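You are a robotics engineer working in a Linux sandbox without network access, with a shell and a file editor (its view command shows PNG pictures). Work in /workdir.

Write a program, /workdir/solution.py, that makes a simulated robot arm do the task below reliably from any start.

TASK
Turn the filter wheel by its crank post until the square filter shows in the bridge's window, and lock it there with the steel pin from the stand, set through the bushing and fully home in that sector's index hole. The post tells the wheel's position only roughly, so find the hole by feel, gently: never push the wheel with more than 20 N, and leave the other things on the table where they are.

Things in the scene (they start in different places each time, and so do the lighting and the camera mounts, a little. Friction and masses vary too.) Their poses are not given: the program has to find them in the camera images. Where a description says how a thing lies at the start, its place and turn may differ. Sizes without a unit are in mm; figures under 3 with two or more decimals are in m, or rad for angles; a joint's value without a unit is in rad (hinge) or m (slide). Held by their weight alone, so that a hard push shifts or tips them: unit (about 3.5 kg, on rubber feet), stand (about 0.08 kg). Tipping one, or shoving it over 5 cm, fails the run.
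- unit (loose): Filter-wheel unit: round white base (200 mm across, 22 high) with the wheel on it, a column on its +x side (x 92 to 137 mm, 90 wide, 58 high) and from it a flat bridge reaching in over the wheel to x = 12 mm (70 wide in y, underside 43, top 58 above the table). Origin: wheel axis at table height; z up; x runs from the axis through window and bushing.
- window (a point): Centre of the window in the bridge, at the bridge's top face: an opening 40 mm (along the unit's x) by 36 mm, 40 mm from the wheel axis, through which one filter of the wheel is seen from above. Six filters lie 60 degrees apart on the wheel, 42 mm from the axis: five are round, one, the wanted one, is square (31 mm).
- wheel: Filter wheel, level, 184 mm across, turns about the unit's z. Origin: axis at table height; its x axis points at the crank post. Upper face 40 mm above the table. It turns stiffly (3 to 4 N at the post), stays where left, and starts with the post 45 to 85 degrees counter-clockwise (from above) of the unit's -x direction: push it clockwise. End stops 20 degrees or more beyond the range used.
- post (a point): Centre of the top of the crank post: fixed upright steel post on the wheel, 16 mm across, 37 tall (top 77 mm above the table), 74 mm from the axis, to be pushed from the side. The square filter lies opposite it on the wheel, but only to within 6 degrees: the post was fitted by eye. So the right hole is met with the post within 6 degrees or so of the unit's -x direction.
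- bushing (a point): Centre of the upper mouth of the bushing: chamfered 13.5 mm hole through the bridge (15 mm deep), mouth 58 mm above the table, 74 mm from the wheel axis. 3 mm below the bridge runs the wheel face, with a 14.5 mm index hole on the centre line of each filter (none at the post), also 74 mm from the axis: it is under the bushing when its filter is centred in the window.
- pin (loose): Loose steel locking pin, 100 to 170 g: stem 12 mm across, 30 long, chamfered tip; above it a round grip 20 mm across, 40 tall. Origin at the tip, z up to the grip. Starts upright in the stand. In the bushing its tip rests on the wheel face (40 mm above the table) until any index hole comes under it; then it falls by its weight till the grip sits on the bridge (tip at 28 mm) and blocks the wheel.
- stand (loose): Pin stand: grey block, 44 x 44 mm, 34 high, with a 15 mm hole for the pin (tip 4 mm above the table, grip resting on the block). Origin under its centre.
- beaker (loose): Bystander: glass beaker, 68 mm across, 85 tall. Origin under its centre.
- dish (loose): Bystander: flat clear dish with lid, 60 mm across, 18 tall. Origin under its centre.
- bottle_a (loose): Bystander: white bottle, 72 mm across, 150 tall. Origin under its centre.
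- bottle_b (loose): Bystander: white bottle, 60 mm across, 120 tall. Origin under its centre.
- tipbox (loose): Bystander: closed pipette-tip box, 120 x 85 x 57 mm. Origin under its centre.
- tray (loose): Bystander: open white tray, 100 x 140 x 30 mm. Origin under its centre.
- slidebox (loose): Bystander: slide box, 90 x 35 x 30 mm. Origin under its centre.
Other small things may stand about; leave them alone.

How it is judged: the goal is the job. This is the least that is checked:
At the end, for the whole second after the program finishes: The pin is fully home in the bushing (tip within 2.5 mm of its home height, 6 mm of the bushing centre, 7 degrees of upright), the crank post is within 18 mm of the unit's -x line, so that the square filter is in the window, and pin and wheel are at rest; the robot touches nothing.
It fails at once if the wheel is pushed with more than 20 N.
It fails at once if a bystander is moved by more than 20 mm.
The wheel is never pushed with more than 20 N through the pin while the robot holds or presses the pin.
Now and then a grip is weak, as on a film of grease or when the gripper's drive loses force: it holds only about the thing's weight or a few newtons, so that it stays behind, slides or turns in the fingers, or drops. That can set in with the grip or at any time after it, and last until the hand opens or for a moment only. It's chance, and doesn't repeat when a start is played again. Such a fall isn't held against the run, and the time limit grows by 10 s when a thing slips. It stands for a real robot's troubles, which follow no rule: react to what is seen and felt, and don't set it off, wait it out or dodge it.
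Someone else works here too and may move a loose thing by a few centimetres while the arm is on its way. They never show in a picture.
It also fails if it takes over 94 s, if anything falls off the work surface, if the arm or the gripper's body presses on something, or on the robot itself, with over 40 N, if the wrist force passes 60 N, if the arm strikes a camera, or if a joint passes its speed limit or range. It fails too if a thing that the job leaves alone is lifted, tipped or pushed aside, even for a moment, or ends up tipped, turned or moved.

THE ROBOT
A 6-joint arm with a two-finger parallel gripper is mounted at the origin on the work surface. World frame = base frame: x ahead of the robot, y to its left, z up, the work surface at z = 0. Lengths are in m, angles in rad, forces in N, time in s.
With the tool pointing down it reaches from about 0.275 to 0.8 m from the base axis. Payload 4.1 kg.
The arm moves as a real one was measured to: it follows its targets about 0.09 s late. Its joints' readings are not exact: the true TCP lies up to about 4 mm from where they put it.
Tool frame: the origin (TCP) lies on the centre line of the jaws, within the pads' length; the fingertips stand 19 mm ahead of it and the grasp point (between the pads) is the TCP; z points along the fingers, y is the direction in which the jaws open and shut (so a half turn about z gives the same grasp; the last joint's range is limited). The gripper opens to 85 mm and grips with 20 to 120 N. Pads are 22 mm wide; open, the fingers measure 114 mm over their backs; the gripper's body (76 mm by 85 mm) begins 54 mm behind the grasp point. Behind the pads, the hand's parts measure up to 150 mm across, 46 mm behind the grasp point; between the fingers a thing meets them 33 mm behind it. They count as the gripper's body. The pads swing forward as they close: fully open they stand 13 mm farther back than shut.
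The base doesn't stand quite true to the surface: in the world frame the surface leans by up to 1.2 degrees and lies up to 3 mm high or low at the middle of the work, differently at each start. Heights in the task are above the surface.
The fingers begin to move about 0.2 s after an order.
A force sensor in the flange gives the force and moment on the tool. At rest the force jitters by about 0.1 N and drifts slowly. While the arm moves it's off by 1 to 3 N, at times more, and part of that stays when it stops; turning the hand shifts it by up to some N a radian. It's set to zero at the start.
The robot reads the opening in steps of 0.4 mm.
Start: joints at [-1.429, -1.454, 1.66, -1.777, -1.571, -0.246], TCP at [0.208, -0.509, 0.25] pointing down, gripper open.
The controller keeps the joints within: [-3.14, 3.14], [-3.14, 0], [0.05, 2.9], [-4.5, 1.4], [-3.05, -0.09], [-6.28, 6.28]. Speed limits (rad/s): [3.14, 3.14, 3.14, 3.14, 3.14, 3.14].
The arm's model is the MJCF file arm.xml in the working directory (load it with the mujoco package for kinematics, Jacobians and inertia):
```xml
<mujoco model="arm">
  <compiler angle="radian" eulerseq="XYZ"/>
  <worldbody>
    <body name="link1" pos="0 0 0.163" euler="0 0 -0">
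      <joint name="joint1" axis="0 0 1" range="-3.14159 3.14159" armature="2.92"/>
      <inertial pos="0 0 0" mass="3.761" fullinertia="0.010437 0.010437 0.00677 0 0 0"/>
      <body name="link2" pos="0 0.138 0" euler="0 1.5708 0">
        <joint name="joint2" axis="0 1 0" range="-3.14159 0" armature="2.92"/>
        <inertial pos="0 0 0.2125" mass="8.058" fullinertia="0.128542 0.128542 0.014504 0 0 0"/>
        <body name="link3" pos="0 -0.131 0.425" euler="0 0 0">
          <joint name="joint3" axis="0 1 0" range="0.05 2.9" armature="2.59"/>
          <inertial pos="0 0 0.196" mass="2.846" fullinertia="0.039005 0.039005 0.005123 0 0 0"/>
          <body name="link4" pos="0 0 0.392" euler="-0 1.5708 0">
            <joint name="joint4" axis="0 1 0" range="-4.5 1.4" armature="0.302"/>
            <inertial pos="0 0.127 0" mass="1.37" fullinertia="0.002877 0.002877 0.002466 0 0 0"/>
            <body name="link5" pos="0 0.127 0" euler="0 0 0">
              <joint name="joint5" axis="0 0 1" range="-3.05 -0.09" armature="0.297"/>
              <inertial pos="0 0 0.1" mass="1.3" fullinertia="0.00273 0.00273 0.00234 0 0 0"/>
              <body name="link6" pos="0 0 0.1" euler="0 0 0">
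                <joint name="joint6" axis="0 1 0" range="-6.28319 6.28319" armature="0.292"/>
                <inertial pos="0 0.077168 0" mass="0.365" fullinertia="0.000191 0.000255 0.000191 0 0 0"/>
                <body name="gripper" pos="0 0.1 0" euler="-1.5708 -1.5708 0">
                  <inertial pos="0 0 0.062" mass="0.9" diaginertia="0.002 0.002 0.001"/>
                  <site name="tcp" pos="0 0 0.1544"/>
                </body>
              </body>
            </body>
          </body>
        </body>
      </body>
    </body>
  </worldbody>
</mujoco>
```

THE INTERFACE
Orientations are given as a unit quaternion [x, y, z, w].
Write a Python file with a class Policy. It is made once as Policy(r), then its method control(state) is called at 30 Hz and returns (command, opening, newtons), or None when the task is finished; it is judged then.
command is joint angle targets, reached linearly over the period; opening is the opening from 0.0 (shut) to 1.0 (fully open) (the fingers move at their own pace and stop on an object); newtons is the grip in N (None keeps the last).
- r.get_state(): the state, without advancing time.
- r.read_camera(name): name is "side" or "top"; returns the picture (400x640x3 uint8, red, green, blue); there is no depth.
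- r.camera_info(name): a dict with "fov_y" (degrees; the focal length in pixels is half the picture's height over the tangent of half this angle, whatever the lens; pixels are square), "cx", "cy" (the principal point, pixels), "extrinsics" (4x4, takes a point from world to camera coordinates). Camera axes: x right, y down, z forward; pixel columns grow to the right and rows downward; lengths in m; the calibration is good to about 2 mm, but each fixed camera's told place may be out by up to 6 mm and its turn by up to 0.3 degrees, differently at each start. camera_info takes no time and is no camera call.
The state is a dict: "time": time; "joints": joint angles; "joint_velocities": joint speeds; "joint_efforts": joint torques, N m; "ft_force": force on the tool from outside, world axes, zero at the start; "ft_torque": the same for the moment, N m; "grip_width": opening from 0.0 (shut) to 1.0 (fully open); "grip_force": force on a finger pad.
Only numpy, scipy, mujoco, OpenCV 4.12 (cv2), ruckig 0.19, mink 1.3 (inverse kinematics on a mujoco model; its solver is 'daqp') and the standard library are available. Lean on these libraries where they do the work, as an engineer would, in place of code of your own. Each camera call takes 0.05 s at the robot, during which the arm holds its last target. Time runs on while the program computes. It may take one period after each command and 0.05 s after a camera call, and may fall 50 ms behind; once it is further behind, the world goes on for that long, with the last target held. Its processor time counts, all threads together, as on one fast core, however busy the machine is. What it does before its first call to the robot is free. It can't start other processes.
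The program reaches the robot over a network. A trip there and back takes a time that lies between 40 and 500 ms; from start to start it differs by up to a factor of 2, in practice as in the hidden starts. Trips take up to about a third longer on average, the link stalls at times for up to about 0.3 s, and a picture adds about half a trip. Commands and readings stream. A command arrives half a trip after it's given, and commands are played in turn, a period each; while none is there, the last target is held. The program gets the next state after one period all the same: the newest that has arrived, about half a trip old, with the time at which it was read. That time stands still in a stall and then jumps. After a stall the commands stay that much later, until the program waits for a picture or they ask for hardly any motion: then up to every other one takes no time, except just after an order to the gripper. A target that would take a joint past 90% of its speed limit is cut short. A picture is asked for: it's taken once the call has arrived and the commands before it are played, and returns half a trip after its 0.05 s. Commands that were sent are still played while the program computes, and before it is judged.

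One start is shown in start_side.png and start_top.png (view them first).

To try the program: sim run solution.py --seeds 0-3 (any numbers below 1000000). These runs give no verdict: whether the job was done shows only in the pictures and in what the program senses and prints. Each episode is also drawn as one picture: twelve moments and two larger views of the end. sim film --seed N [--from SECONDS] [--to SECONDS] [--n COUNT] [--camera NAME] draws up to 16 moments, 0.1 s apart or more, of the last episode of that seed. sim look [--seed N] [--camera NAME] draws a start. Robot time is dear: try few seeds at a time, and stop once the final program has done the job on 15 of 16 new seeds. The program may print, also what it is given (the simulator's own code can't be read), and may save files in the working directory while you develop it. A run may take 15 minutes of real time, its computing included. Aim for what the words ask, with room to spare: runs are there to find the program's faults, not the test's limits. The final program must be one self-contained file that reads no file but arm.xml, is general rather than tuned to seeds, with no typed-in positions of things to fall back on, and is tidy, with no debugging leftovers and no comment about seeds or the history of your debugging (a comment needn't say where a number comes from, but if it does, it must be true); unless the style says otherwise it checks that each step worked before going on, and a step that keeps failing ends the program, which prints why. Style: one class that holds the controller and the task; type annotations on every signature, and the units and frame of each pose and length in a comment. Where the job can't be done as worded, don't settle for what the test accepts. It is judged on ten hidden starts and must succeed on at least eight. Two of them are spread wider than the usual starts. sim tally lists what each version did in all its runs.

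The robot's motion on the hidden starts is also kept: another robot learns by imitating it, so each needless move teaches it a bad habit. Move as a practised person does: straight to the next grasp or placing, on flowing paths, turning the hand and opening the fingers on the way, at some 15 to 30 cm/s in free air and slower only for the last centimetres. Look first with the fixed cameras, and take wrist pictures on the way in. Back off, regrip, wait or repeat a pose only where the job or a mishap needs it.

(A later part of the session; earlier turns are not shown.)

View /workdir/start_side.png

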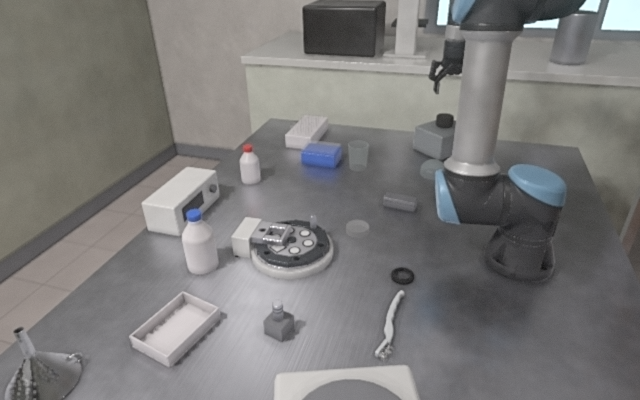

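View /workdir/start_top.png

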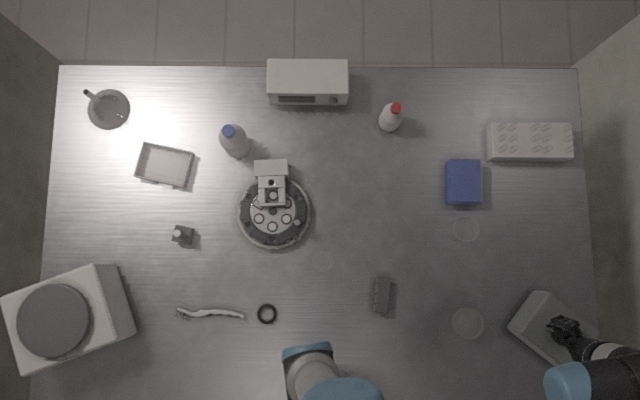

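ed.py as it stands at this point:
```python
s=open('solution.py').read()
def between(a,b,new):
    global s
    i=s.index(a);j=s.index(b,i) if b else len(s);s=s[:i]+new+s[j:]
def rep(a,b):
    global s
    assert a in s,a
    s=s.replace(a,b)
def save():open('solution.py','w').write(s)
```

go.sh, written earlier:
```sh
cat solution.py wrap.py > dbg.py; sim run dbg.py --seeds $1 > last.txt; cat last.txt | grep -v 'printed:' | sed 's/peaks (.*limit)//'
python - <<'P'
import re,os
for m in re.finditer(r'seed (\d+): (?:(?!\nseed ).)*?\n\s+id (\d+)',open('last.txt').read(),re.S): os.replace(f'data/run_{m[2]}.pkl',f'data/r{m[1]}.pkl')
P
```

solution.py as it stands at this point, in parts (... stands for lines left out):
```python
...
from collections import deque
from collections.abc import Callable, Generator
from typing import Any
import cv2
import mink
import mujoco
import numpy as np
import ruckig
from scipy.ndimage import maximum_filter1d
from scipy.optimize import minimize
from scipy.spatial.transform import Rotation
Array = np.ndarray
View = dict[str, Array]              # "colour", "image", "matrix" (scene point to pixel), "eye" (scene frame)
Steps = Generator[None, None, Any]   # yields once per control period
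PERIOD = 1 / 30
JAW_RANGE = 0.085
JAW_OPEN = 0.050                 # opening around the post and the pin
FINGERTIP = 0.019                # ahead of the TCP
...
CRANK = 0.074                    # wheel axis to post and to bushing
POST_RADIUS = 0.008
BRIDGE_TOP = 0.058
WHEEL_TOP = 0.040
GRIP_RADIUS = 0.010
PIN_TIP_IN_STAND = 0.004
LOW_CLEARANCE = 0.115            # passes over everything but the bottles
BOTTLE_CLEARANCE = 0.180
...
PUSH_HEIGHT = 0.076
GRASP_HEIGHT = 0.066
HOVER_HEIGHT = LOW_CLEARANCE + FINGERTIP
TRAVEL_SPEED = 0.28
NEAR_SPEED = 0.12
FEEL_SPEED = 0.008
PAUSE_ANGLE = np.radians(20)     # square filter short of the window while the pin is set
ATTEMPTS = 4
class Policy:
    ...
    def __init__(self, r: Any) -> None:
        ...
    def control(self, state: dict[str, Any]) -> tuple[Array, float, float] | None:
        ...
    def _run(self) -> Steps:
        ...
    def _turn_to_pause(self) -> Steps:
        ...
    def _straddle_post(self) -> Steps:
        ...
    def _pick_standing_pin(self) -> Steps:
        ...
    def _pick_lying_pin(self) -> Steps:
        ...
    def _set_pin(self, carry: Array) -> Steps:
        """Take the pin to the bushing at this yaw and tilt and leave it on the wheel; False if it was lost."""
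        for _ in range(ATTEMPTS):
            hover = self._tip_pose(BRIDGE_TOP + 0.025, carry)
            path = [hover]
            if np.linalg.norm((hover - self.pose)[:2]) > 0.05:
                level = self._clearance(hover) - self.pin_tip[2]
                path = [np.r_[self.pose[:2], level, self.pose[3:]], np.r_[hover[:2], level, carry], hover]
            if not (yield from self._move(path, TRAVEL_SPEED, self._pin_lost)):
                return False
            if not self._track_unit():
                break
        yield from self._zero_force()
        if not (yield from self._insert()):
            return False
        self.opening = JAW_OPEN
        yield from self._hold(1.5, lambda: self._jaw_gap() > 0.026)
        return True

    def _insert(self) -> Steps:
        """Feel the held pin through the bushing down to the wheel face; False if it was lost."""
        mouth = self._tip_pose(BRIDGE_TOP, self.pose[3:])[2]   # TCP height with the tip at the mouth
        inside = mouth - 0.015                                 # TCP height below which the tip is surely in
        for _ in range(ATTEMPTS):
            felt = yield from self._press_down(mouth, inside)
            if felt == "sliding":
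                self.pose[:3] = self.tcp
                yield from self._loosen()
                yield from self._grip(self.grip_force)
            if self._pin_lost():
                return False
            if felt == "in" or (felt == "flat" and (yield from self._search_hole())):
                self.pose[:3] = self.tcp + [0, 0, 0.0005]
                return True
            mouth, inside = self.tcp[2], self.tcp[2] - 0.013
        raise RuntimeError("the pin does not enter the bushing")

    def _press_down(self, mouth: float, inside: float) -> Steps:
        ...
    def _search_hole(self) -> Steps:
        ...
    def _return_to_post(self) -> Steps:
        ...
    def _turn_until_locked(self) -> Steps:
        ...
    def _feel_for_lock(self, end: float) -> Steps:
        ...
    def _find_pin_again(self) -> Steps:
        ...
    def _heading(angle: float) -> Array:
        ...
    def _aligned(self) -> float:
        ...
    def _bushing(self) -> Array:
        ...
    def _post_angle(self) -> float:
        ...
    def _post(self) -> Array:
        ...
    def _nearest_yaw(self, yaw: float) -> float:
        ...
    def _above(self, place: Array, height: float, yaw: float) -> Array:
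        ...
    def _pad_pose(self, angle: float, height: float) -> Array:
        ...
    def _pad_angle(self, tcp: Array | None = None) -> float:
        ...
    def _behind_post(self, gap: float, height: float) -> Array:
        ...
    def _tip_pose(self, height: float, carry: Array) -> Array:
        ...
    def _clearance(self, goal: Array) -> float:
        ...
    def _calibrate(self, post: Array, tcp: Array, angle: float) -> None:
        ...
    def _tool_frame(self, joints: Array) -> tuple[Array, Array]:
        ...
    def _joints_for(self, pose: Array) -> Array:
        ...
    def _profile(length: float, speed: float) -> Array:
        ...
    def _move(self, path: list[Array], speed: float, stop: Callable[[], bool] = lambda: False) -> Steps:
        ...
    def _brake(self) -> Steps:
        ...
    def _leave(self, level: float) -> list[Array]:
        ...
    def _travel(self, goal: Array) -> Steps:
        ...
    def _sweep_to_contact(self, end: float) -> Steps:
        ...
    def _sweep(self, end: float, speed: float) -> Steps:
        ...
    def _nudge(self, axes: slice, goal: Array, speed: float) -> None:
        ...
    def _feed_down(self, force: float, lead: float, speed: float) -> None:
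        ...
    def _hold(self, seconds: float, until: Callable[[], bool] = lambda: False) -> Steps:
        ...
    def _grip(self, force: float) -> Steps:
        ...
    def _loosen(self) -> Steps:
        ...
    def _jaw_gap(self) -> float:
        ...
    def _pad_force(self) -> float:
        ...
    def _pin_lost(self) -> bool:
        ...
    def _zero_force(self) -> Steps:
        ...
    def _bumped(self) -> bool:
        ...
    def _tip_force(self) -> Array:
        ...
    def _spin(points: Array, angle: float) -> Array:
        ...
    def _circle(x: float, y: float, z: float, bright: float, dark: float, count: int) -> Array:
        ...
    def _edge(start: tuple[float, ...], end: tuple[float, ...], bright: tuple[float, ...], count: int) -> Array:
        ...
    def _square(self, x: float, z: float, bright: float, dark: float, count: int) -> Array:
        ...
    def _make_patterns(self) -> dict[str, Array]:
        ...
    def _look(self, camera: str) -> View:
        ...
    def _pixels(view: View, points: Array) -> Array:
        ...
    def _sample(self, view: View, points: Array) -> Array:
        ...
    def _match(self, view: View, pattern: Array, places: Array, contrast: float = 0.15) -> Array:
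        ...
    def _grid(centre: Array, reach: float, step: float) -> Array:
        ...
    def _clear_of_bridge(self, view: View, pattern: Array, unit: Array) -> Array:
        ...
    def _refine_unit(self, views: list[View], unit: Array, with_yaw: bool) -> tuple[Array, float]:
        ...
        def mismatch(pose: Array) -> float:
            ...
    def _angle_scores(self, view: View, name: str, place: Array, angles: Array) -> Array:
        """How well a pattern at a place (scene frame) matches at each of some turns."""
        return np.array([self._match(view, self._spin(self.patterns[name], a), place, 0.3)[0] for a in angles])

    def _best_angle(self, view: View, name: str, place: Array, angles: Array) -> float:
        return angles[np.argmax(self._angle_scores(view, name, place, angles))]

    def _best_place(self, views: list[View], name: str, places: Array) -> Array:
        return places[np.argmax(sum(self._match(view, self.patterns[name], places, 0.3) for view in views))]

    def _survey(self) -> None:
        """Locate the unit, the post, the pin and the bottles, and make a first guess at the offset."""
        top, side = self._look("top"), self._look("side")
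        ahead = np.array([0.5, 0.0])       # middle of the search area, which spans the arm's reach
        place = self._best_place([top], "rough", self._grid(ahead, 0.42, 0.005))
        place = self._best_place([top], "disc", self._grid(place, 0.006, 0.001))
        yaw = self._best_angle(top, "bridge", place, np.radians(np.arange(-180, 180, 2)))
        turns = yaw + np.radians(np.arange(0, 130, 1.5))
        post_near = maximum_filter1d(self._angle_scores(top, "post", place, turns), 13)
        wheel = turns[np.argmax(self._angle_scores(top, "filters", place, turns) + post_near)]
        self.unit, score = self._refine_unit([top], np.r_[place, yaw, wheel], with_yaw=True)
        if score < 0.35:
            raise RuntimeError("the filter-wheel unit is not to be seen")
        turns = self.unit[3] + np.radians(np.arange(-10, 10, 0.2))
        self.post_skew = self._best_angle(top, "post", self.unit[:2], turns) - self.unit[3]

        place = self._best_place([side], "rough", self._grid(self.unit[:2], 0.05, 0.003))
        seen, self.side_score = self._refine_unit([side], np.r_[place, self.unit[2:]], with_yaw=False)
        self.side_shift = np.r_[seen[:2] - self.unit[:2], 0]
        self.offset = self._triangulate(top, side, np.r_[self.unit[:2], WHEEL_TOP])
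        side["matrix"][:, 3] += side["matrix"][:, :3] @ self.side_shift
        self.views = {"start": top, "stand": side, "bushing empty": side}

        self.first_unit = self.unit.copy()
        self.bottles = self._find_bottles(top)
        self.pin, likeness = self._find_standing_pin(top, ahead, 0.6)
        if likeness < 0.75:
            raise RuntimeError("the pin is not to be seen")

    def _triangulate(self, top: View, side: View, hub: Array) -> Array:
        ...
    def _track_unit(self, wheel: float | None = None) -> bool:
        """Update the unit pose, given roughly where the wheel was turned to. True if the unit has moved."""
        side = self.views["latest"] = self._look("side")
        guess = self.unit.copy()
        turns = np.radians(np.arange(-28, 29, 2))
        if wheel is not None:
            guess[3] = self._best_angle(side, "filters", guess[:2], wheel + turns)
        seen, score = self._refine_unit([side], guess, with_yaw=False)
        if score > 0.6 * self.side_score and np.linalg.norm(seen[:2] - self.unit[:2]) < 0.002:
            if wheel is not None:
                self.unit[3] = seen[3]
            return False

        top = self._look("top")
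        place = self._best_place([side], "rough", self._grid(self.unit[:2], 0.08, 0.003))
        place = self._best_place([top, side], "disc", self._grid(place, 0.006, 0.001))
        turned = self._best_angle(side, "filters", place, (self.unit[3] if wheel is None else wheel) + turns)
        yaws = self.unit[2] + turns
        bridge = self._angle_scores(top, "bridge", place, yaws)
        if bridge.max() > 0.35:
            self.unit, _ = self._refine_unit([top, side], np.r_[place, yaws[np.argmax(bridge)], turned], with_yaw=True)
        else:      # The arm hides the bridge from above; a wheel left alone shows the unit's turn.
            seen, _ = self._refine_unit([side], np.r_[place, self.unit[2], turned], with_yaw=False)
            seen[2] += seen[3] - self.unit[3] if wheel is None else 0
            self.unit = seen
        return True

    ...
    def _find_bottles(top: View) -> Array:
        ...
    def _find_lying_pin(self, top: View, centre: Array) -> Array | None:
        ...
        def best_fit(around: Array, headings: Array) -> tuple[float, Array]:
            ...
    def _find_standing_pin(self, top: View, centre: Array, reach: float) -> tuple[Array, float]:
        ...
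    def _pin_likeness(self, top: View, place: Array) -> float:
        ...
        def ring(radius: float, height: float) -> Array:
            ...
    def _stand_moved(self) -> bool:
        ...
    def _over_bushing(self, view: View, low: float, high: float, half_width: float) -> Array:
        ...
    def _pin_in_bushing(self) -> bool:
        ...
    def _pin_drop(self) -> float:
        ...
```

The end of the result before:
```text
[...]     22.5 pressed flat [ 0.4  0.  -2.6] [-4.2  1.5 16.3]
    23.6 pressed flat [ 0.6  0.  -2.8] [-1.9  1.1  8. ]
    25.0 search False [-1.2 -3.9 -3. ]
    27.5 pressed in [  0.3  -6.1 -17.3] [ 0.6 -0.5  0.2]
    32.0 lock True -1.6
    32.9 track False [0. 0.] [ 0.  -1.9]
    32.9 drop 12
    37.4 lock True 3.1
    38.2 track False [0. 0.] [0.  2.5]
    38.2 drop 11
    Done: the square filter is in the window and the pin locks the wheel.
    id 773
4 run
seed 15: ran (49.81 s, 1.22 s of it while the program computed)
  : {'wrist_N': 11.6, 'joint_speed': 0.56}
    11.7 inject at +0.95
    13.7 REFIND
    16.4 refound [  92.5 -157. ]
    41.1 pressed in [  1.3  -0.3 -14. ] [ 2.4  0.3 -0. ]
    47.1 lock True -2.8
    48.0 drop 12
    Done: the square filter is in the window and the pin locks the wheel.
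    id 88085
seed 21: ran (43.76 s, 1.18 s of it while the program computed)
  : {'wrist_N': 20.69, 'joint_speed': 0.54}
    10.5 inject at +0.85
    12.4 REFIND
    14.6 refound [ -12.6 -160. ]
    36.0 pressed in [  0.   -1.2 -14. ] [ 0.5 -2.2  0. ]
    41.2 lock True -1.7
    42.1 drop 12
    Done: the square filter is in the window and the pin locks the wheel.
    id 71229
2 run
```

```bash
cd /workdir; python - <<'E'
from ed import *
rep('''                self.pose[:3] = self.tcp
                yield from self._loosen()''','''                self.pose[:3] = self.tcp + [0, 0, 0.0007]
                yield from self._hold(0.2)
                yield from self._loosen()''')
between('        if score > 0.6 * self.side_score','        yaws = self.unit[2] + turns','''        if score < 0.6 * self.side_score or np.linalg.norm(seen[:2] - self.unit[:2]) > 0.002:
            place = self._best_place(side, "rough", self._grid(self.unit[:2], 0.08, 0.003))
            place = self._best_place(side, "disc", self._grid(place, 0.006, 0.001))
            turned = self._best_angle(side, "filters", place, (self.unit[3] if wheel is None else wheel) + turns)
            elsewhere = self._refine_unit([side], np.r_[place, self.unit[2], turned], with_yaw=False)
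            seen, score = max((seen, score), elsewhere, key=lambda fit: fit[1])
        if np.linalg.norm(seen[:2] - self.unit[:2]) <= 0.002 or score < 0.4 * self.side_score:
            if wheel is not None:
                self.unit[3] = seen[3]
            return False

        top = self._look("top")
''')
between('        bridge = self._angle_scores(top, "bridge", place, yaws)','        return True\n\n    @staticmethod\n    def _find_bottles','''        bridge = self._angle_scores(top, "bridge", seen[:2], yaws)
        if bridge.max() > 0.35:
            seen[2] = yaws[np.argmax(bridge)]
            seen, _ = self._refine_unit([top, side], seen, with_yaw=True)
        elif wheel is None:      # The arm hides the bridge from above; a wheel left alone shows the unit's turn.
            seen[2] += seen[3] - self.unit[3]
        self.unit = seen
''')
rep('''views: list[View], name: str, places: Array) -> Array:
        return places[np.argmax(sum(self._match(view, self.patterns[name], places, 0.3) for view in views))]''','''view: View, name: str, places: Array) -> Array:
        return places[np.argmax(self._match(view, self.patterns[name], places, 0.3))]''')
rep('_best_place([top],','_best_place(top,');rep('_best_place([side],','_best_place(side,')
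save()
E
cat solution.py; awk 'length>120' solution.py | wc -l
```

```bash
cd /workdir; bash go.sh 30-37 | grep -v -e drawn -e calib -e 'track False' -e ' id '; cat > sp.py <<'E'
import pickle,sys,numpy as np
L,P=pickle.load(open(f'data/r{sys.argv[1]}.pkl','rb'))
for i in range(0,len(L)-6,6):
    a,b=L[i],L[i+6];dt=b[1]['time']-a[1]['time'];print('%.1f:%d'%(a[1]['time'],np.linalg.norm(b[3]-a[3])/max(dt,1e-3)*1e3),end=' ')
E
python sp.py 31
```

```text
"""Turn the filter wheel to its square filter and lock it with the pin.

The hand pushes the crank post with the inner face of one pad until the plain
wheel face lies under the bushing, sets the pin into the bushing, and pushes on
until the pin has dropped and blocks the wheel.

Lengths are in m, angles in rad, forces in N and times in s unless marked mm.
  world frame: the robot's base frame, as the joint readings place the hand.
  scene frame: the world frame as the top camera places things on a table at
      z = 0. world = scene + offset; touching the post refines the offset.
  hand pose: [x, y, z, yaw, tilt] of the TCP in the world frame. yaw is the
      heading of the tool's x axis; tilt leans the fingers towards that heading.
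  unit pose: [x, y, yaw, wheel] in the scene frame. wheel is the heading of the
      square filter from the wheel axis.
  pattern: array (2, n, 3) of point pairs that straddle a thing's visible edges,
      the brighter point first, in that thing's frame.
"""
from collections import deque
from collections.abc import Callable, Generator
from typing import Any

import cv2
import mink
import mujoco
import numpy as np
import ruckig
from scipy.ndimage import maximum_filter1d
from scipy.optimize import minimize
from scipy.spatial.transform import Rotation

Array = np.ndarray
View = dict[str, Array]              # "colour", "image", "matrix" (scene point to pixel), "eye" (scene frame)
Steps = Generator[None, None, Any]   # yields once per control period

PERIOD = 1 / 30
JAW_RANGE = 0.085
JAW_OPEN = 0.050                 # opening around the post and the pin
FINGERTIP = 0.019                # ahead of the TCP

# The things; heights are above the table.
CRANK = 0.074                    # wheel axis to post and to bushing
POST_RADIUS = 0.008
BRIDGE_TOP = 0.058
WHEEL_TOP = 0.040
GRIP_RADIUS = 0.010
PIN_TIP_IN_STAND = 0.004
LOW_CLEARANCE = 0.115            # passes over everything but the bottles
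BOTTLE_CLEARANCE = 0.180

# TCP heights above the table.
PUSH_HEIGHT = 0.076
GRASP_HEIGHT = 0.066
HOVER_HEIGHT = LOW_CLEARANCE + FINGERTIP

TRAVEL_SPEED = 0.28
NEAR_SPEED = 0.12
FEEL_SPEED = 0.008
PAUSE_ANGLE = np.radians(20)     # square filter short of the window while the pin is set
ATTEMPTS = 4


class Policy:
    """Controller and task. The task is a generator that advances one period per call."""

    def __init__(self, r: Any) -> None:
        self.robot = r
        self.model = mujoco.MjModel.from_xml_path("arm.xml")
        self.data = mujoco.MjData(self.model)
        self.solver = mink.Configuration(self.model)
        self.tcp_task = mink.FrameTask("tcp", "site", position_cost=1.0, orientation_cost=1.0)
        self.limits = [mink.ConfigurationLimit(self.model)]
        self.patterns = self._make_patterns()

        self.state = r.get_state()
        self.solver.update(self.state["joints"])
        self.tcp, axes = self._tool_frame(self.state["joints"])   # measured, world frame
        self.pose = np.r_[self.tcp, np.arctan2(axes[1, 0], axes[0, 0]), 0.0]   # commanded hand pose
        self.first_tcp = self.tcp
        self.velocity = np.zeros(5)      # of the commanded hand pose
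        self.opening = JAW_RANGE
        self.grip_force = 30.0
        self.wrenches: deque[Array] = deque(maxlen=2)   # latest force and moment readings
        self.tare = np.zeros(6)
        self.sense = 1                   # 1 while the post is pushed clockwise, -1 the other way

        self.unit = np.zeros(4)          # unit pose
        self.first_unit = np.zeros(4)    # unit pose in the first pictures
        self.post_skew = 0.0             # post's angle from straight opposite the square filter
        self.pin = np.zeros(2)           # centre of the pin's grip, scene frame
        self.pin_heading: float | None = None   # where its tip points if it has fallen over
        self.pin_tip = np.zeros(3)       # held pin's tip from the TCP at the bushing, world axes
        self.bottles = np.zeros((0, 2))  # their axes, scene frame
        self.offset = np.zeros(3)        # scene frame to world frame
        self.offset_cov = np.eye(2) * 0.0035 ** 2
        self.side_shift = np.zeros(3)    # scene frame to the world frame as the side camera has it
        self.side_score = 0.0            # how well the unit matches in the side camera
        self.views: dict[str, View] = {}   # pictures kept for comparison
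        self.task = self._run()

    def control(self, state: dict[str, Any]) -> tuple[Array, float, float] | None:
        """Advance the task by one period and return joint targets, opening and grip."""
        self.state = state
        self.tcp, _ = self._tool_frame(state["joints"])
        self.wrenches.append(np.r_[state["ft_force"], state["ft_torque"]])
        before = self.pose.copy()
        try:
            next(self.task)
        except StopIteration:
            return None
        except RuntimeError as reason:
            print(f"Stopped: {reason}")
            return None
        self.velocity = (self.pose - before) / PERIOD
        return self._joints_for(self.pose), self.opening / JAW_RANGE, self.grip_force

    # ---------------------------------------------------------------- task

    def _run(self) -> Steps:
        self._survey()
        for _ in range(ATTEMPTS):
            yield from self._turn_to_pause()
            carry = yield from (self._pick_standing_pin() if self.pin_heading is None else self._pick_lying_pin())
            if carry is not None and (yield from self._set_pin(carry)) and (yield from self._return_to_post()):
                break
            yield from self._find_pin_again()
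        else:
            raise RuntimeError("the pin could not be brought into the bushing")
        for attempt in range(ATTEMPTS):
            if attempt:
                self.sense = -self.sense
                if not (yield from self._straddle_post()):
                    continue
            if (yield from self._turn_until_locked()):
                print("Done: the square filter is in the window and the pin locks the wheel.")
                return
        raise RuntimeError("the pin does not drop home at the square filter")

    def _turn_to_pause(self) -> Steps:
        """Bring the plain face before the right hole under the bushing, calibrating the offset on the post."""
        self.opening = JAW_OPEN
        for attempt in range(ATTEMPTS + 1):
            excess = self.unit[3] - self.unit[2] - PAUSE_ANGLE
            if abs(excess) < np.radians(12):
                return
            if attempt == ATTEMPTS:
                raise RuntimeError("the wheel does not follow the push on its post")
            self.sense = 1 if excess > 0 else -1
            if not (yield from self._straddle_post()):
                continue
            start, end = self._post(), self._aligned() + PAUSE_ANGLE
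            touch = yield from self._sweep_to_contact(end)
            if touch is not None:
                yield from self._sweep(end, 0.06)
            yield from self._hold(1.0, lambda: np.linalg.norm(self.tcp - self.pose[:3]) < 0.001)
            moved = self._track_unit(None if touch is None else self.unit[2] + PAUSE_ANGLE)
            self.views["bushing empty"] = self.views["latest"]
            if touch is not None and self._pad_force() > 1 and not moved:
                touches = [(start, touch, self._pad_angle(touch)), (self._post(), self.tcp, self._pad_angle())]
                for post, tcp, angle in touches:
                    self._calibrate(post, tcp, angle)

    def _straddle_post(self) -> Steps:
        """Lower the open fingers around the post; False if they met something."""
        for _ in range(ATTEMPTS):
            yield from self._travel(self._behind_post(0.013, HOVER_HEIGHT))
            if not self._track_unit():
                break
        yield from self._zero_force()
        return (yield from self._move([self._behind_post(0.013, PUSH_HEIGHT)], NEAR_SPEED, self._bumped))

    def _pick_standing_pin(self) -> Steps:
        """Grip the pin in its stand. Returns the yaw and tilt to carry it with, or None if it isn't held."""
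        # The hand keeps this yaw up to the bushing, so camera error along the pads cancels.
        yaw = self._nearest_yaw(self._aligned() + PAUSE_ANGLE)
        yield from self._travel(self._above(self.pin, HOVER_HEIGHT, yaw))
        if self._stand_moved():
            return None
        yield from self._zero_force()
        if not (yield from self._move([self._above(self.pin, GRASP_HEIGHT, yaw)], NEAR_SPEED, self._bumped)):
            return None
        self.pin_tip = np.array([0, 0, PIN_TIP_IN_STAND - GRASP_HEIGHT])
        return np.array([yaw, 0]) if (yield from self._grip(30.0)) else None

    def _pick_lying_pin(self) -> Steps:
        """Grip the fallen pin with the hand leaning 45 degrees, so that leaning the other way stands it up.

        Returns the yaw and tilt that do so, or None if the pin isn't held.
        """
        lean, along = np.pi / 4, self._heading(self.pin_heading)
        if not 0.27 < np.linalg.norm(self.pin - 0.18 * along) < 0.78:
            raise RuntimeError("the fallen pin lies out of the leaning hand's reach")
        corner = np.array([0.006, 0.021])      # pad's lowest corner from the TCP: towards the tip, and down
        yaw = (self.pin_heading + np.pi) % (2 * np.pi) - np.pi
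        grasp = self._above(self.pin - corner[0] * along, corner[1], yaw) + [0, 0, 0, 0, lean]
        yield from self._travel(grasp + [0, 0, HOVER_HEIGHT, 0, 0])
        yield from self._move([grasp + [0, 0, 0.045, 0, 0]], NEAR_SPEED)
        yield from self._hold(0.5)
        yield from self._zero_force()
        while np.linalg.norm(self.wrenches[-1][:3] - self.tare[:3]) < 4 and self.tcp[2] > grasp[2] - 0.02:
            self._feed_down(0, 0.0014 if self.tcp[2] < grasp[2] + 0.008 else 0.003, 0.02)
            yield
        self.pose[2] = self.tcp[2]
        if self.tcp[2] > grasp[2] + 0.012:
            raise RuntimeError("something keeps the hand from the fallen pin")
        # The pads swing forward as they close, which leaves their corners about 1 mm above the table.
        yield from self._move([self.pose + [0, 0, 0.0035, 0, 0]], NEAR_SPEED)
        if not (yield from self._grip(60.0)):
            return None
        outward = np.arctan2(self.unit[1], self.unit[0]) + np.copysign(np.pi, yaw)
        below, ahead = corner[1] + 0.001 - GRIP_RADIUS, corner[0] + 0.050
        self.pin_tip = np.r_[-below * self._heading(outward), -ahead]
        return np.array([outward, -lean])

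    def _set_pin(self, carry: Array) -> Steps:
        """Take the pin to the bushing at this yaw and tilt and leave it on the wheel; False if it was lost."""
        for _ in range(ATTEMPTS):
            hover = self._tip_pose(BRIDGE_TOP + 0.025, carry)
            path = [hover]
            if np.linalg.norm((hover - self.pose)[:2]) > 0.05:
                level = self._clearance(hover) - self.pin_tip[2]
                path = [np.r_[self.pose[:2], level, self.pose[3:]], np.r_[hover[:2], level, carry], hover]
            if not (yield from self._move(path, TRAVEL_SPEED, self._pin_lost)):
                return False
            if not self._track_unit():
                break
        yield from self._zero_force()
        if not (yield from self._insert()):
            return False
        self.opening = JAW_OPEN
        yield from self._hold(1.5, lambda: self._jaw_gap() > 0.026)
        return True

    def _insert(self) -> Steps:
        """Feel the held pin through the bushing down to the wheel face; False if it was lost."""
        mouth = self._tip_pose(BRIDGE_TOP, self.pose[3:])[2]   # TCP height with the tip at the mouth
        inside = mouth - 0.015                                 # TCP height below which the tip is surely in
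        for _ in range(ATTEMPTS):
            felt = yield from self._press_down(mouth, inside)
            if felt == "sliding":
                self.pose[:3] = self.tcp + [0, 0, 0.0007]
                yield from self._hold(0.2)
                yield from self._loosen()
                yield from self._grip(self.grip_force)
            if self._pin_lost():
                return False
            if felt == "in" or (felt == "flat" and (yield from self._search_hole())):
                self.pose[:3] = self.tcp + [0, 0, 0.0005]
                return True
            mouth, inside = self.tcp[2], self.tcp[2] - 0.013
        raise RuntimeError("the pin does not enter the bushing")

    def _press_down(self, mouth: float, inside: float) -> Steps:
        """Lower the pin, yielding sideways to the chamfers.

        Returns "in", "flat" if the tip bears on something level, or "sliding" if the fingers lose their hold.
        """
        bearing = guided = 0
        noise = 2.0 if self.pose[4] else 0.7      # a leaning hand mixes the upward force's noise in
        for _ in range(int(12 / PERIOD)):
            force = self._tip_force()
            sideways = np.linalg.norm(force[:2])
            guided = guided + 1 if sideways > noise else 0
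            if guided:
                self._nudge(np.s_[:2], self.tcp[:2] + force[:2] * (1 - noise / sideways) * 2.5e-4, FEEL_SPEED)
            if guided > 3:
                inside = max(inside, self.tcp[2] - 0.009)
            bearing = bearing + 1 if force[2] > 2.2 and sideways < noise + 0.35 * force[2] else 0
            if self.tcp[2] < inside and (force[2] > 3 or self.tcp[2] < inside - 0.004):
                return "in"
            if bearing > 6 and force[2] > 6:
                return "flat"
            if bearing > 25 or self._pin_lost():
                return "sliding"
            above = np.clip((self.tcp[2] - mouth) / 0.006, 0, 1)
            self._feed_down(force[2], 0.0017 + 0.0008 * above, FEEL_SPEED * (1 + 0.5 * above))
            yield
        return "flat"

    def _search_hole(self) -> Steps:
        """Slide the tip in a spiral. True if walls hold it already, False once it dips into the mouth."""
        centre = self.tcp[:2].copy()
        surface = self.tcp[2] + 6e-5 * self._tip_force()[2]      # TCP height at the lightest touch
        turn = 0.0
        while turn < 5 * np.pi:
            force = self._tip_force()
            if self.tcp[2] + 6e-5 * force[2] < surface - 0.0005:
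                self.pose[:2] = self.tcp[:2]
                return False
            if np.linalg.norm(force[:2]) > 2.5 + 0.6 * force[2]:
                self.pose[:2] = self.tcp[:2]
                return bool(np.linalg.norm(self.tcp[:2] - centre) < 0.004 and turn < 1.5)
            self._feed_down(force[2], 0.0010, FEEL_SPEED)
            radius = 0.004 + 0.0035 * turn / (2 * np.pi)
            goal = centre + radius * self._heading(self.pose[3] + turn)
            self._nudge(np.s_[:2], goal, FEEL_SPEED * 0.8)
            if np.allclose(self.pose[:2], goal, atol=1e-4):
                turn += FEEL_SPEED * 0.8 * PERIOD / radius
            yield
        raise RuntimeError("no hole was felt around the bushing's place")
< truncated lines 300-660 >
...""Brightness at points in the scene frame."""
        pixels = self._pixels(view, points.reshape(-1, points.shape[-2], 3)).astype(np.float32)
        values = cv2.remap(view["image"], pixels, None, cv2.INTER_LINEAR, borderMode=cv2.BORDER_REPLICATE)
        return values.reshape(points.shape[:-1])

    def _match(self, view: View, pattern: Array, places: Array, contrast: float = 0.15) -> Array:
        """Agreement, -1 to 1, of a pattern with the picture at each of some places (scene frame)."""
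        places = np.atleast_2d(places)
        shifts = np.c_[places, np.zeros(len(places))][:, None]
        bright, dark = (self._sample(view, points + shifts) for points in pattern)
        return np.tanh((bright - dark) / contrast).mean(axis=1)

    @staticmethod
    def _grid(centre: Array, reach: float, step: float) -> Array:
        ticks = np.arange(-reach, reach + step / 2, step)
        return np.stack(np.meshgrid(ticks, ticks), axis=-1).reshape(-1, 2) + centre

    def _clear_of_bridge(self, view: View, pattern: Array, unit: Array) -> Array:
        """Which pairs of a pattern (world axes, about the wheel axis) the bridge leaves in sight."""
        eye = self._spin(view["eye"] - np.r_[unit[:2], 0], -unit[2])
        points = self._spin(pattern.mean(axis=0), -unit[2])
        clear = np.ones(len(points), dtype=bool)
        for height in (0.043, BRIDGE_TOP):
            crossing = points + (eye - points) * (height - WHEEL_TOP) / (eye[2] - WHEEL_TOP)
            clear &= (crossing[:, 0] < 0.009) | (np.abs(crossing[:, 1]) > 0.038)
        return clear

    def _refine_unit(self, views: list[View], unit: Array, with_yaw: bool) -> tuple[Array, float]:
        """Best unit pose near a guess, and its match. On request the first view also fits the yaw."""
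        wheel = np.hstack([self.patterns["disc"], self.patterns["filters"]])
        parts = [wheel[:, self._clear_of_bridge(view, self._spin(wheel, unit[3]), unit)] for view in views]

        def mismatch(pose: Array) -> float:
            shown = [self._spin(part, pose[3]) for part in parts]
            if with_yaw:
                shown[0] = np.hstack([shown[0], self._spin(self.patterns["bridge"], pose[2])])
            return -np.mean([self._match(view, pattern, pose[:2], 0.3) for view, pattern in zip(views, shown)])

        free = np.diag([0.002, 0.002, 0.03, 0.03])[[0, 1, 2, 3] if with_yaw else [0, 1, 3]]
        simplex = np.eye(len(free) + 1, len(free), -1)
        best = minimize(lambda x: mismatch(unit + x @ free), simplex[0], method="Nelder-Mead",
                        options={"initial_simplex": simplex, "xatol": 0.05, "fatol": 1e-3})
        return unit + best.x @ free, -best.fun

    def _angle_scores(self, view: View, name: str, place: Array, angles: Array) -> Array:
        """How well a pattern at a place (scene frame) matches at each of some turns."""
        return np.array([self._match(view, self._spin(self.patterns[name], a), place, 0.3)[0] for a in angles])

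    def _best_angle(self, view: View, name: str, place: Array, angles: Array) -> float:
        return angles[np.argmax(self._angle_scores(view, name, place, angles))]

    def _best_place(self, view: View, name: str, places: Array) -> Array:
        return places[np.argmax(self._match(view, self.patterns[name], places, 0.3))]

    def _survey(self) -> None:
        """Locate the unit, the post, the pin and the bottles, and make a first guess at the offset."""
        top, side = self._look("top"), self._look("side")
        ahead = np.array([0.5, 0.0])       # middle of the search area, which spans the arm's reach
        place = self._best_place(top, "rough", self._grid(ahead, 0.42, 0.005))
        place = self._best_place(top, "disc", self._grid(place, 0.006, 0.001))
        yaw = self._best_angle(top, "bridge", place, np.radians(np.arange(-180, 180, 2)))
        turns = yaw + np.radians(np.arange(0, 130, 1.5))
        post_near = maximum_filter1d(self._angle_scores(top, "post", place, turns), 13)
        wheel = turns[np.argmax(self._angle_scores(top, "filters", place, turns) + post_near)]
        self.unit, score = self._refine_unit([top], np.r_[place, yaw, wheel], with_yaw=True)
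        if score < 0.35:
            raise RuntimeError("the filter-wheel unit is not to be seen")
        turns = self.unit[3] + np.radians(np.arange(-10, 10, 0.2))
        self.post_skew = self._best_angle(top, "post", self.unit[:2], turns) - self.unit[3]

        place = self._best_place(side, "rough", self._grid(self.unit[:2], 0.05, 0.003))
        seen, self.side_score = self._refine_unit([side], np.r_[place, self.unit[2:]], with_yaw=False)
        self.side_shift = np.r_[seen[:2] - self.unit[:2], 0]
        self.offset = self._triangulate(top, side, np.r_[self.unit[:2], WHEEL_TOP])
        side["matrix"][:, 3] += side["matrix"][:, :3] @ self.side_shift
        self.views = {"start": top, "stand": side, "bushing empty": side}

        self.first_unit = self.unit.copy()
        self.bottles = self._find_bottles(top)
        self.pin, likeness = self._find_standing_pin(top, ahead, 0.6)
        if likeness < 0.75:
            raise RuntimeError("the pin is not to be seen")

    def _triangulate(self, top: View, side: View, hub: Array) -> Array:
        """Offset that best reconciles both cameras' rays to the hub (scene frame) with the table's height."""
        weights, pull = np.diag([0, 0, 2.5]), np.zeros(3)
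        for view, shift in ((top, np.zeros(3)), (side, self.side_shift)):
            ray = hub + shift - view["eye"]
            across = np.eye(3) - np.outer(ray, ray) / (ray @ ray)
            weights, pull = weights + across, pull + across @ shift
        return np.linalg.solve(weights, pull)

    def _track_unit(self, wheel: float | None = None) -> bool:
        """Update the unit pose, given roughly where the wheel was turned to. True if the unit has moved."""
        side = self.views["latest"] = self._look("side")
        guess = self.unit.copy()
        turns = np.radians(np.arange(-28, 29, 2))
        if wheel is not None:
            guess[3] = self._best_angle(side, "filters", guess[:2], wheel + turns)
        seen, score = self._refine_unit([side], guess, with_yaw=False)
        if score < 0.6 * self.side_score or np.linalg.norm(seen[:2] - self.unit[:2]) > 0.002:
            place = self._best_place(side, "rough", self._grid(self.unit[:2], 0.08, 0.003))
            place = self._best_place(side, "disc", self._grid(place, 0.006, 0.001))
            turned = self._best_angle(side, "filters", place, (self.unit[3] if wheel is None else wheel) + turns)
            elsewhere = self._refine_unit([side], np.r_[place, self.unit[2], turned], with_yaw=False)
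            seen, score = max((seen, score), elsewhere, key=lambda fit: fit[1])
        if np.linalg.norm(seen[:2] - self.unit[:2]) <= 0.002 or score < 0.4 * self.side_score:
            if wheel is not None:
                self.unit[3] = seen[3]
            return False

        top = self._look("top")
        yaws = self.unit[2] + turns
        bridge = self._angle_scores(top, "bridge", seen[:2], yaws)
        if bridge.max() > 0.35:
            seen[2] = yaws[np.argmax(bridge)]
            seen, _ = self._refine_unit([top, side], seen, with_yaw=True)
        elif wheel is None:      # The arm hides the bridge from above; a wheel left alone shows the unit's turn.
            seen[2] += seen[3] - self.unit[3]
        self.unit = seen
        return True

    @staticmethod
    def _find_bottles(top: View) -> Array:
        """Axes (scene frame) of the bottles, by their coloured caps."""
        colour = cv2.blur(top["colour"], (3, 3)).astype(np.float32) + 20
        colour /= np.median(colour[::8, ::8], axis=(0, 1))
        tint = np.abs(np.log(colour[..., 0] / colour[..., 2]))
        _, _, stats, centres = cv2.connectedComponentsWithStats((tint > 0.13).astype(np.uint8))
        caps = centres[(stats[:, cv2.CC_STAT_AREA] > 40) & (stats[:, cv2.CC_STAT_AREA] < 350)]
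        rays = np.c_[caps, np.ones(len(caps))] @ np.linalg.inv(top["matrix"][:, :3]).T
        return (top["eye"] + rays * (0.13 - top["eye"][2]) / rays[:, 2:])[:, :2]

    def _find_lying_pin(self, top: View, centre: Array) -> Array | None:
        """[x, y, heading of the tip] (scene frame) of the grip of a pin lying on the table near a place."""
        places = self._grid(centre, 0.4, 0.004)
        size = round(np.sqrt(len(places)))
        points = np.c_[places, np.full(len(places), GRIP_RADIUS)].reshape(size, size, 3)
        change = self._sample(top, points) - self._sample(self.views["start"], points)
        change = cv2.GaussianBlur(np.abs(change - cv2.GaussianBlur(change, (0, 0), 3)), (0, 0), 2.5)
        peaks = (change == cv2.dilate(change, np.ones((7, 7)))).ravel()
        # Leave out what has changed for other reasons: the arm and the unit, both then and now.
        taken = [(np.zeros(2), 0.3), (self.tcp[:2], 0.12), (self.first_tcp[:2], 0.2)]
        for unit in (self.first_unit, self.unit):
            taken += [(unit[:2], 0.108), (unit[:2] + 0.105 * self._heading(unit[2]), 0.055)]
        for middle, radius in taken:
            peaks &= np.linalg.norm(places - middle, axis=1) > radius

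        def best_fit(around: Array, headings: Array) -> tuple[float, Array]:
            patterns = [self._spin(self.patterns["lying"], heading) for heading in headings]
            scores = np.array([self._match(top, pattern, around, 0.2) for pattern in patterns])
            turn, place = np.unravel_index(np.argmax(scores), scores.shape)
            was_there = max(self._match(self.views["start"], patterns[turn], around[place], 0.2)[0], 0)
            return scores[turn, place] - was_there, np.r_[around[place], headings[turn]]

        fits = []
        for place in places[peaks][np.argsort(-change.ravel()[peaks])[:6]]:
            _, rough = best_fit(self._grid(place, 0.03, 0.002), np.radians(np.arange(0, 360, 8)))
            fits.append(best_fit(self._grid(rough[:2], 0.004, 0.001), rough[2] + np.radians(np.arange(-8, 9, 1))))
        score, pose = max(fits, key=lambda fit: fit[0], default=(0, None))
        return pose if score > 0.4 else None

    def _find_standing_pin(self, top: View, centre: Array, reach: float) -> tuple[Array, float]:
        """Axis (scene frame) and likeness of the pin in its stand near a place: a bright disc on a darker block."""
        step = 0.002
        places = self._grid(centre, reach, step)
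        size = round(np.sqrt(len(places)))
        image = self._sample(top, np.c_[places, np.full(len(places), 0.074)].reshape(size, size, 3))
        scores = np.zeros_like(image)
        for bright, dark in np.round(self.patterns["cap"][..., :2] / step).astype(int).swapaxes(0, 1):
            scores += np.tanh((np.roll(image, -bright[::-1], (0, 1)) - np.roll(image, -dark[::-1], (0, 1))) / 0.1)
        peaks = (scores == cv2.dilate(scores, np.ones((9, 9)))).ravel()
        radius = np.linalg.norm(places, axis=1)
        peaks &= (radius > 0.25) & (radius < 0.82) & (np.linalg.norm(places - self.unit[:2], axis=1) > 0.105)
        rough = places[peaks][np.argsort(-scores.ravel()[peaks])[:20]]
        found = [self._best_place(top, "cap", self._grid(place, 0.003, 0.0005)) for place in rough]
        return max(((place, self._pin_likeness(top, place)) for place in found), key=lambda pin: pin[1], default=(centre, 0))

    def _pin_likeness(self, top: View, place: Array) -> float:
        """About 1 for the standing pin at this place (scene frame), less for other bright spots."""
        def ring(radius: float, height: float) -> Array:
            return self._sample(top, self._circle(0, 0, height, radius, radius, 24)[0] + np.r_[place, 0])

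        inside = np.r_[ring(3, 74), ring(7, 74)]
        level = np.median(inside)
        uneven = np.abs(inside - level).clip(max=0.15).mean() / 0.15
        enclosed = np.tanh((level - np.minimum(ring(12, 74), ring(14, 74))) / 0.2).mean()
        bright = np.tanh((level - np.median(ring(30, 74))) / 0.2)
        on_block = np.tanh((np.median(ring(48, 34)) - np.median(ring(17, 34))) / 0.12)
        rim = ring(10, 74)
        across, along = (ring(8.5, 74) - ring(11.5, 74)) / 3, (np.roll(rim, 1) - np.roll(rim, -1)) / 5.2
        round_rim = np.mean(across / np.sqrt(across ** 2 + along ** 2 + 1e-4))
        profile = np.array([ring(radius, 74) for radius in range(4, 17)])
        right_size = np.mean(np.abs(5 + np.argmax(profile[:-2] - profile[2:], axis=0) - 10) <= 1)
        return 0.3 * (enclosed + round_rim - uneven) + 0.4 * right_size + 0.18 * on_block + 0.12 * bright

    def _stand_moved(self) -> bool:
        """Whether the side camera now shows the stand elsewhere than when the pin was located."""
        views = self.views["stand"], self._look("side")
        corners = np.array([[x, y, z] for x in (-0.022, 0.022) for y in (-0.022, 0.022) for z in (0, 0.04)])
        pixels = self._pixels(views[0], corners + np.r_[self.pin, 0])
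        margin = 40
        (left, upper), (right, lower) = np.floor(pixels.min(axis=0)).astype(int), np.ceil(pixels.max(axis=0)).astype(int)
        before, now = (np.pad(cv2.GaussianBlur(v["image"], (0, 0), 0.7) - cv2.GaussianBlur(v["image"], (0, 0), 3), margin)
                       for v in views)
        patch = before[upper + margin:lower + margin, left + margin:right + margin]
        likeness = cv2.matchTemplate(now[upper:lower + 2 * margin, left:right + 2 * margin], patch, cv2.TM_CCOEFF_NORMED)
        stayed = likeness[margin, margin]
        return stayed < 0.4 or likeness.max() > stayed + 0.1

    def _over_bushing(self, view: View, low: float, high: float, half_width: float) -> Array:
        """Picture, 1 mm a pixel and bottom row first, of the upright plane through the bushing that faces the camera."""
        x, y = self._bushing() - view["eye"][:2]
        across = np.outer(np.arange(-half_width, half_width + 5e-4, 0.001), np.array([-y, x, 0]) / np.hypot(x, y))
        axis = np.array([np.r_[self._bushing(), z] for z in np.arange(low, high + 5e-4, 0.001)])
        return self._sample(view, axis[:, None] + across)

    def _pin_in_bushing(self) -> bool:
        """Whether something now stands over the bushing that wasn't there before."""
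        before, now = (self._over_bushing(self.views[name], 0.062, 0.112, 0.012) for name in ("bushing empty", "pin raised"))
        change = now - before
        return np.std(change - cv2.GaussianBlur(change, (0, 0), 8)) > 0.04

    def _pin_drop(self) -> float:
        """How far the pin's grip has sunk since it was set on the wheel face."""
        grip = self._over_bushing(self.views["pin raised"], 0.086, 0.110, 0.007)
        now = self._over_bushing(self.views["latest"], 0.069, 0.113, 0.011)
        grip, now = (np.gradient(image, axis=0) for image in (grip, now))
        _, _, _, (_, row) = cv2.minMaxLoc(cv2.matchTemplate(now, grip, cv2.TM_CCOEFF_NORMED))
        return 0.086 - (0.069 + row * 0.001)
7
```

```text
seed 30: ran (25.45 s, 0.24 s of it while the program computed)
  : {'wrist_N': 16.25, 'joint_speed': 0.29}
    15.5 pressed flat [ 0.5 -0.   3. ] [-4.4  2.3 17.3]
    16.0 search False [-1.6 -0.6  3.3]
    18.1 pressed in [ -3.7  -0.4 -11.4] [-0.1 -0.1  0.5]
    23.0 lock True -2.8
    23.9 drop 12
    Done: the square filter is in the window and the pin locks the wheel.
seed 31: ran (27.33 s, 0.23 s of it while the program computed)
  : {'wrist_N': 14.75, 'joint_speed': 0.3}; upsets: ['unit was moved 18 mm at 2.3 s']
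    2.8 track True [ 0.4 18.2] [ 0.3 69.7]
    19.1 pressed flat [  0.5  -0.1 -10.2] [-3.   1.9 16.3]
    19.8 search True [-2.  -1.3 -9.9]
    24.8 lock True -3.6
    25.7 drop 13
    Done: the square filter is in the window and the pin locks the wheel.
seed 32: ran (24.12 s, 0.24 s of it while the program computed)
  : {'wrist_N': 8.57, 'joint_speed': 0.3}
    17.5 pressed in [ -1.4   0.1 -16. ] [-0.  -0.   0.2]
    21.6 lock True -1.8
    22.5 drop 13
    Done: the square filter is in the window and the pin locks the wheel.
seed 33: ran (30.46 s, 0.22 s of it while the program computed)
  : {'wrist_N': 10.99, 'joint_speed': 0.29}; upsets: ['unit was moved 18 mm at 3.2 s']
    3.5 track True [18.  3.] [-0.2 67.4]
    22.8 pressed in [ -0.1   0.  -19.2] [ 0.  -0.  -0.1]
    27.8 lock True -1.9
    28.7 drop 12
    Done: the square filter is in the window and the pin locks the wheel.
seed 34: ran (24.37 s, 0.22 s of it while the program computed)
  : {'wrist_N': 9.03, 'joint_speed': 0.28}
    17.0 pressed in [  0.4   0.1 -12.7] [ 0.9 -0.   0.4]
    21.8 lock True -3.0
    22.7 drop 14
    Done: the square filter is in the window and the pin locks the wheel.
seed 35: ran (26.85 s, 0.2 s of it while the program computed)
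  : {'wrist_N': 9.29, 'joint_speed': 0.33}; upsets: ['unit was moved 22 mm at 2.3 s']
    3.1 track True [  3.5 -21.4] [-0.4 50. ]
    19.6 pressed in [  0.7   0.7 -12.6] [ 0.7  0.1 -0.2]
    24.3 lock True -2.2
    25.2 drop 12
    Done: the square filter is in the window and the pin locks the wheel.
seed 36: ran (25.72 s, 0.23 s of it while the program computed)
  : {'wrist_N': 9.56, 'joint_speed': 0.29}
    18.5 pressed in [  1.    0.4 -12.2] [ 0.7 -0.   0.7]
    23.2 lock True -1.9
    24.1 drop 12
    Done: the square filter is in the window and the pin locks the wheel.
seed 37: ran (28.12 s, 0.23 s of it while the program computed)
  : {'wrist_N': 18.54, 'joint_speed': 0.3}
    17.1 pressed flat [ 0.6 -0.   7.9] [-3.6  3.  19.6]
    18.0 search False [-2.5 -2.2  8.3]
    20.4 pressed in [-4.1 -4.2 -5. ] [-0.5 -0.6 -0.2]
    25.5 lock True -2.5
    26.4 drop 12
    Done: the square filter is in the window and the pin locks the wheel.
8 run
0.0:0 0.9:19 1.1:131 1.3:252 1.5:279 1.7:279 1.9:279 2.1:279 2.3:279 2.5:227 2.7:27 3.5:5 3.7:35 4.2:0 4.4:10 4.6:90 4.8:118 5.0:66 5.2:14 5.4:22 5.6:22 5.8:21 6.0:22 6.2:40 6.4:59 6.6:61 6.8:60 7.0:46 7.2:8 7.7:0 7.9:26 8.1:65 8.3:146 8.5:131 8.7:236 8.9:279 9.1:280 9.3:275 9.5:193 9.7:25 10.2:1 10.4:61 10.6:118 10.8:115 11.0:43 11.2:0 11.4:0 11.6:0 11.8:17 12.0:129 12.2:103 12.4:205 12.6:137 12.8:234 13.0:279 13.2:279 13.4:279 13.6:254 13.8:146 14.0:35 14.6:5 14.8:9 15.0:10 15.2:9 15.4:9 15.6:9 15.8:9 16.0:9 16.2:9 16.4:9 16.6:9 16.8:9 17.0:8 17.2:7 17.4:6 17.6:6 17.8:6 18.0:6 18.2:6 18.4:6 18.6:6 18.8:4 19.0:0 19.2:5 19.4:5 19.6:5 19.8:3 20.0:4 20.2:0 20.4:11 20.6:108 20.8:192 21.0:186 21.2:163 21.4:55 21.8:1 22.0:21 22.2:34 22.4:35 22.6:35 22.8:17 23.0:2 23.2:6 23.4:6 23.6:6 23.8:6 24.0:5 24.2:6 24.4:5 24.6:4 24.8:3 25.0:23 25.2:66 25.4:145
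```

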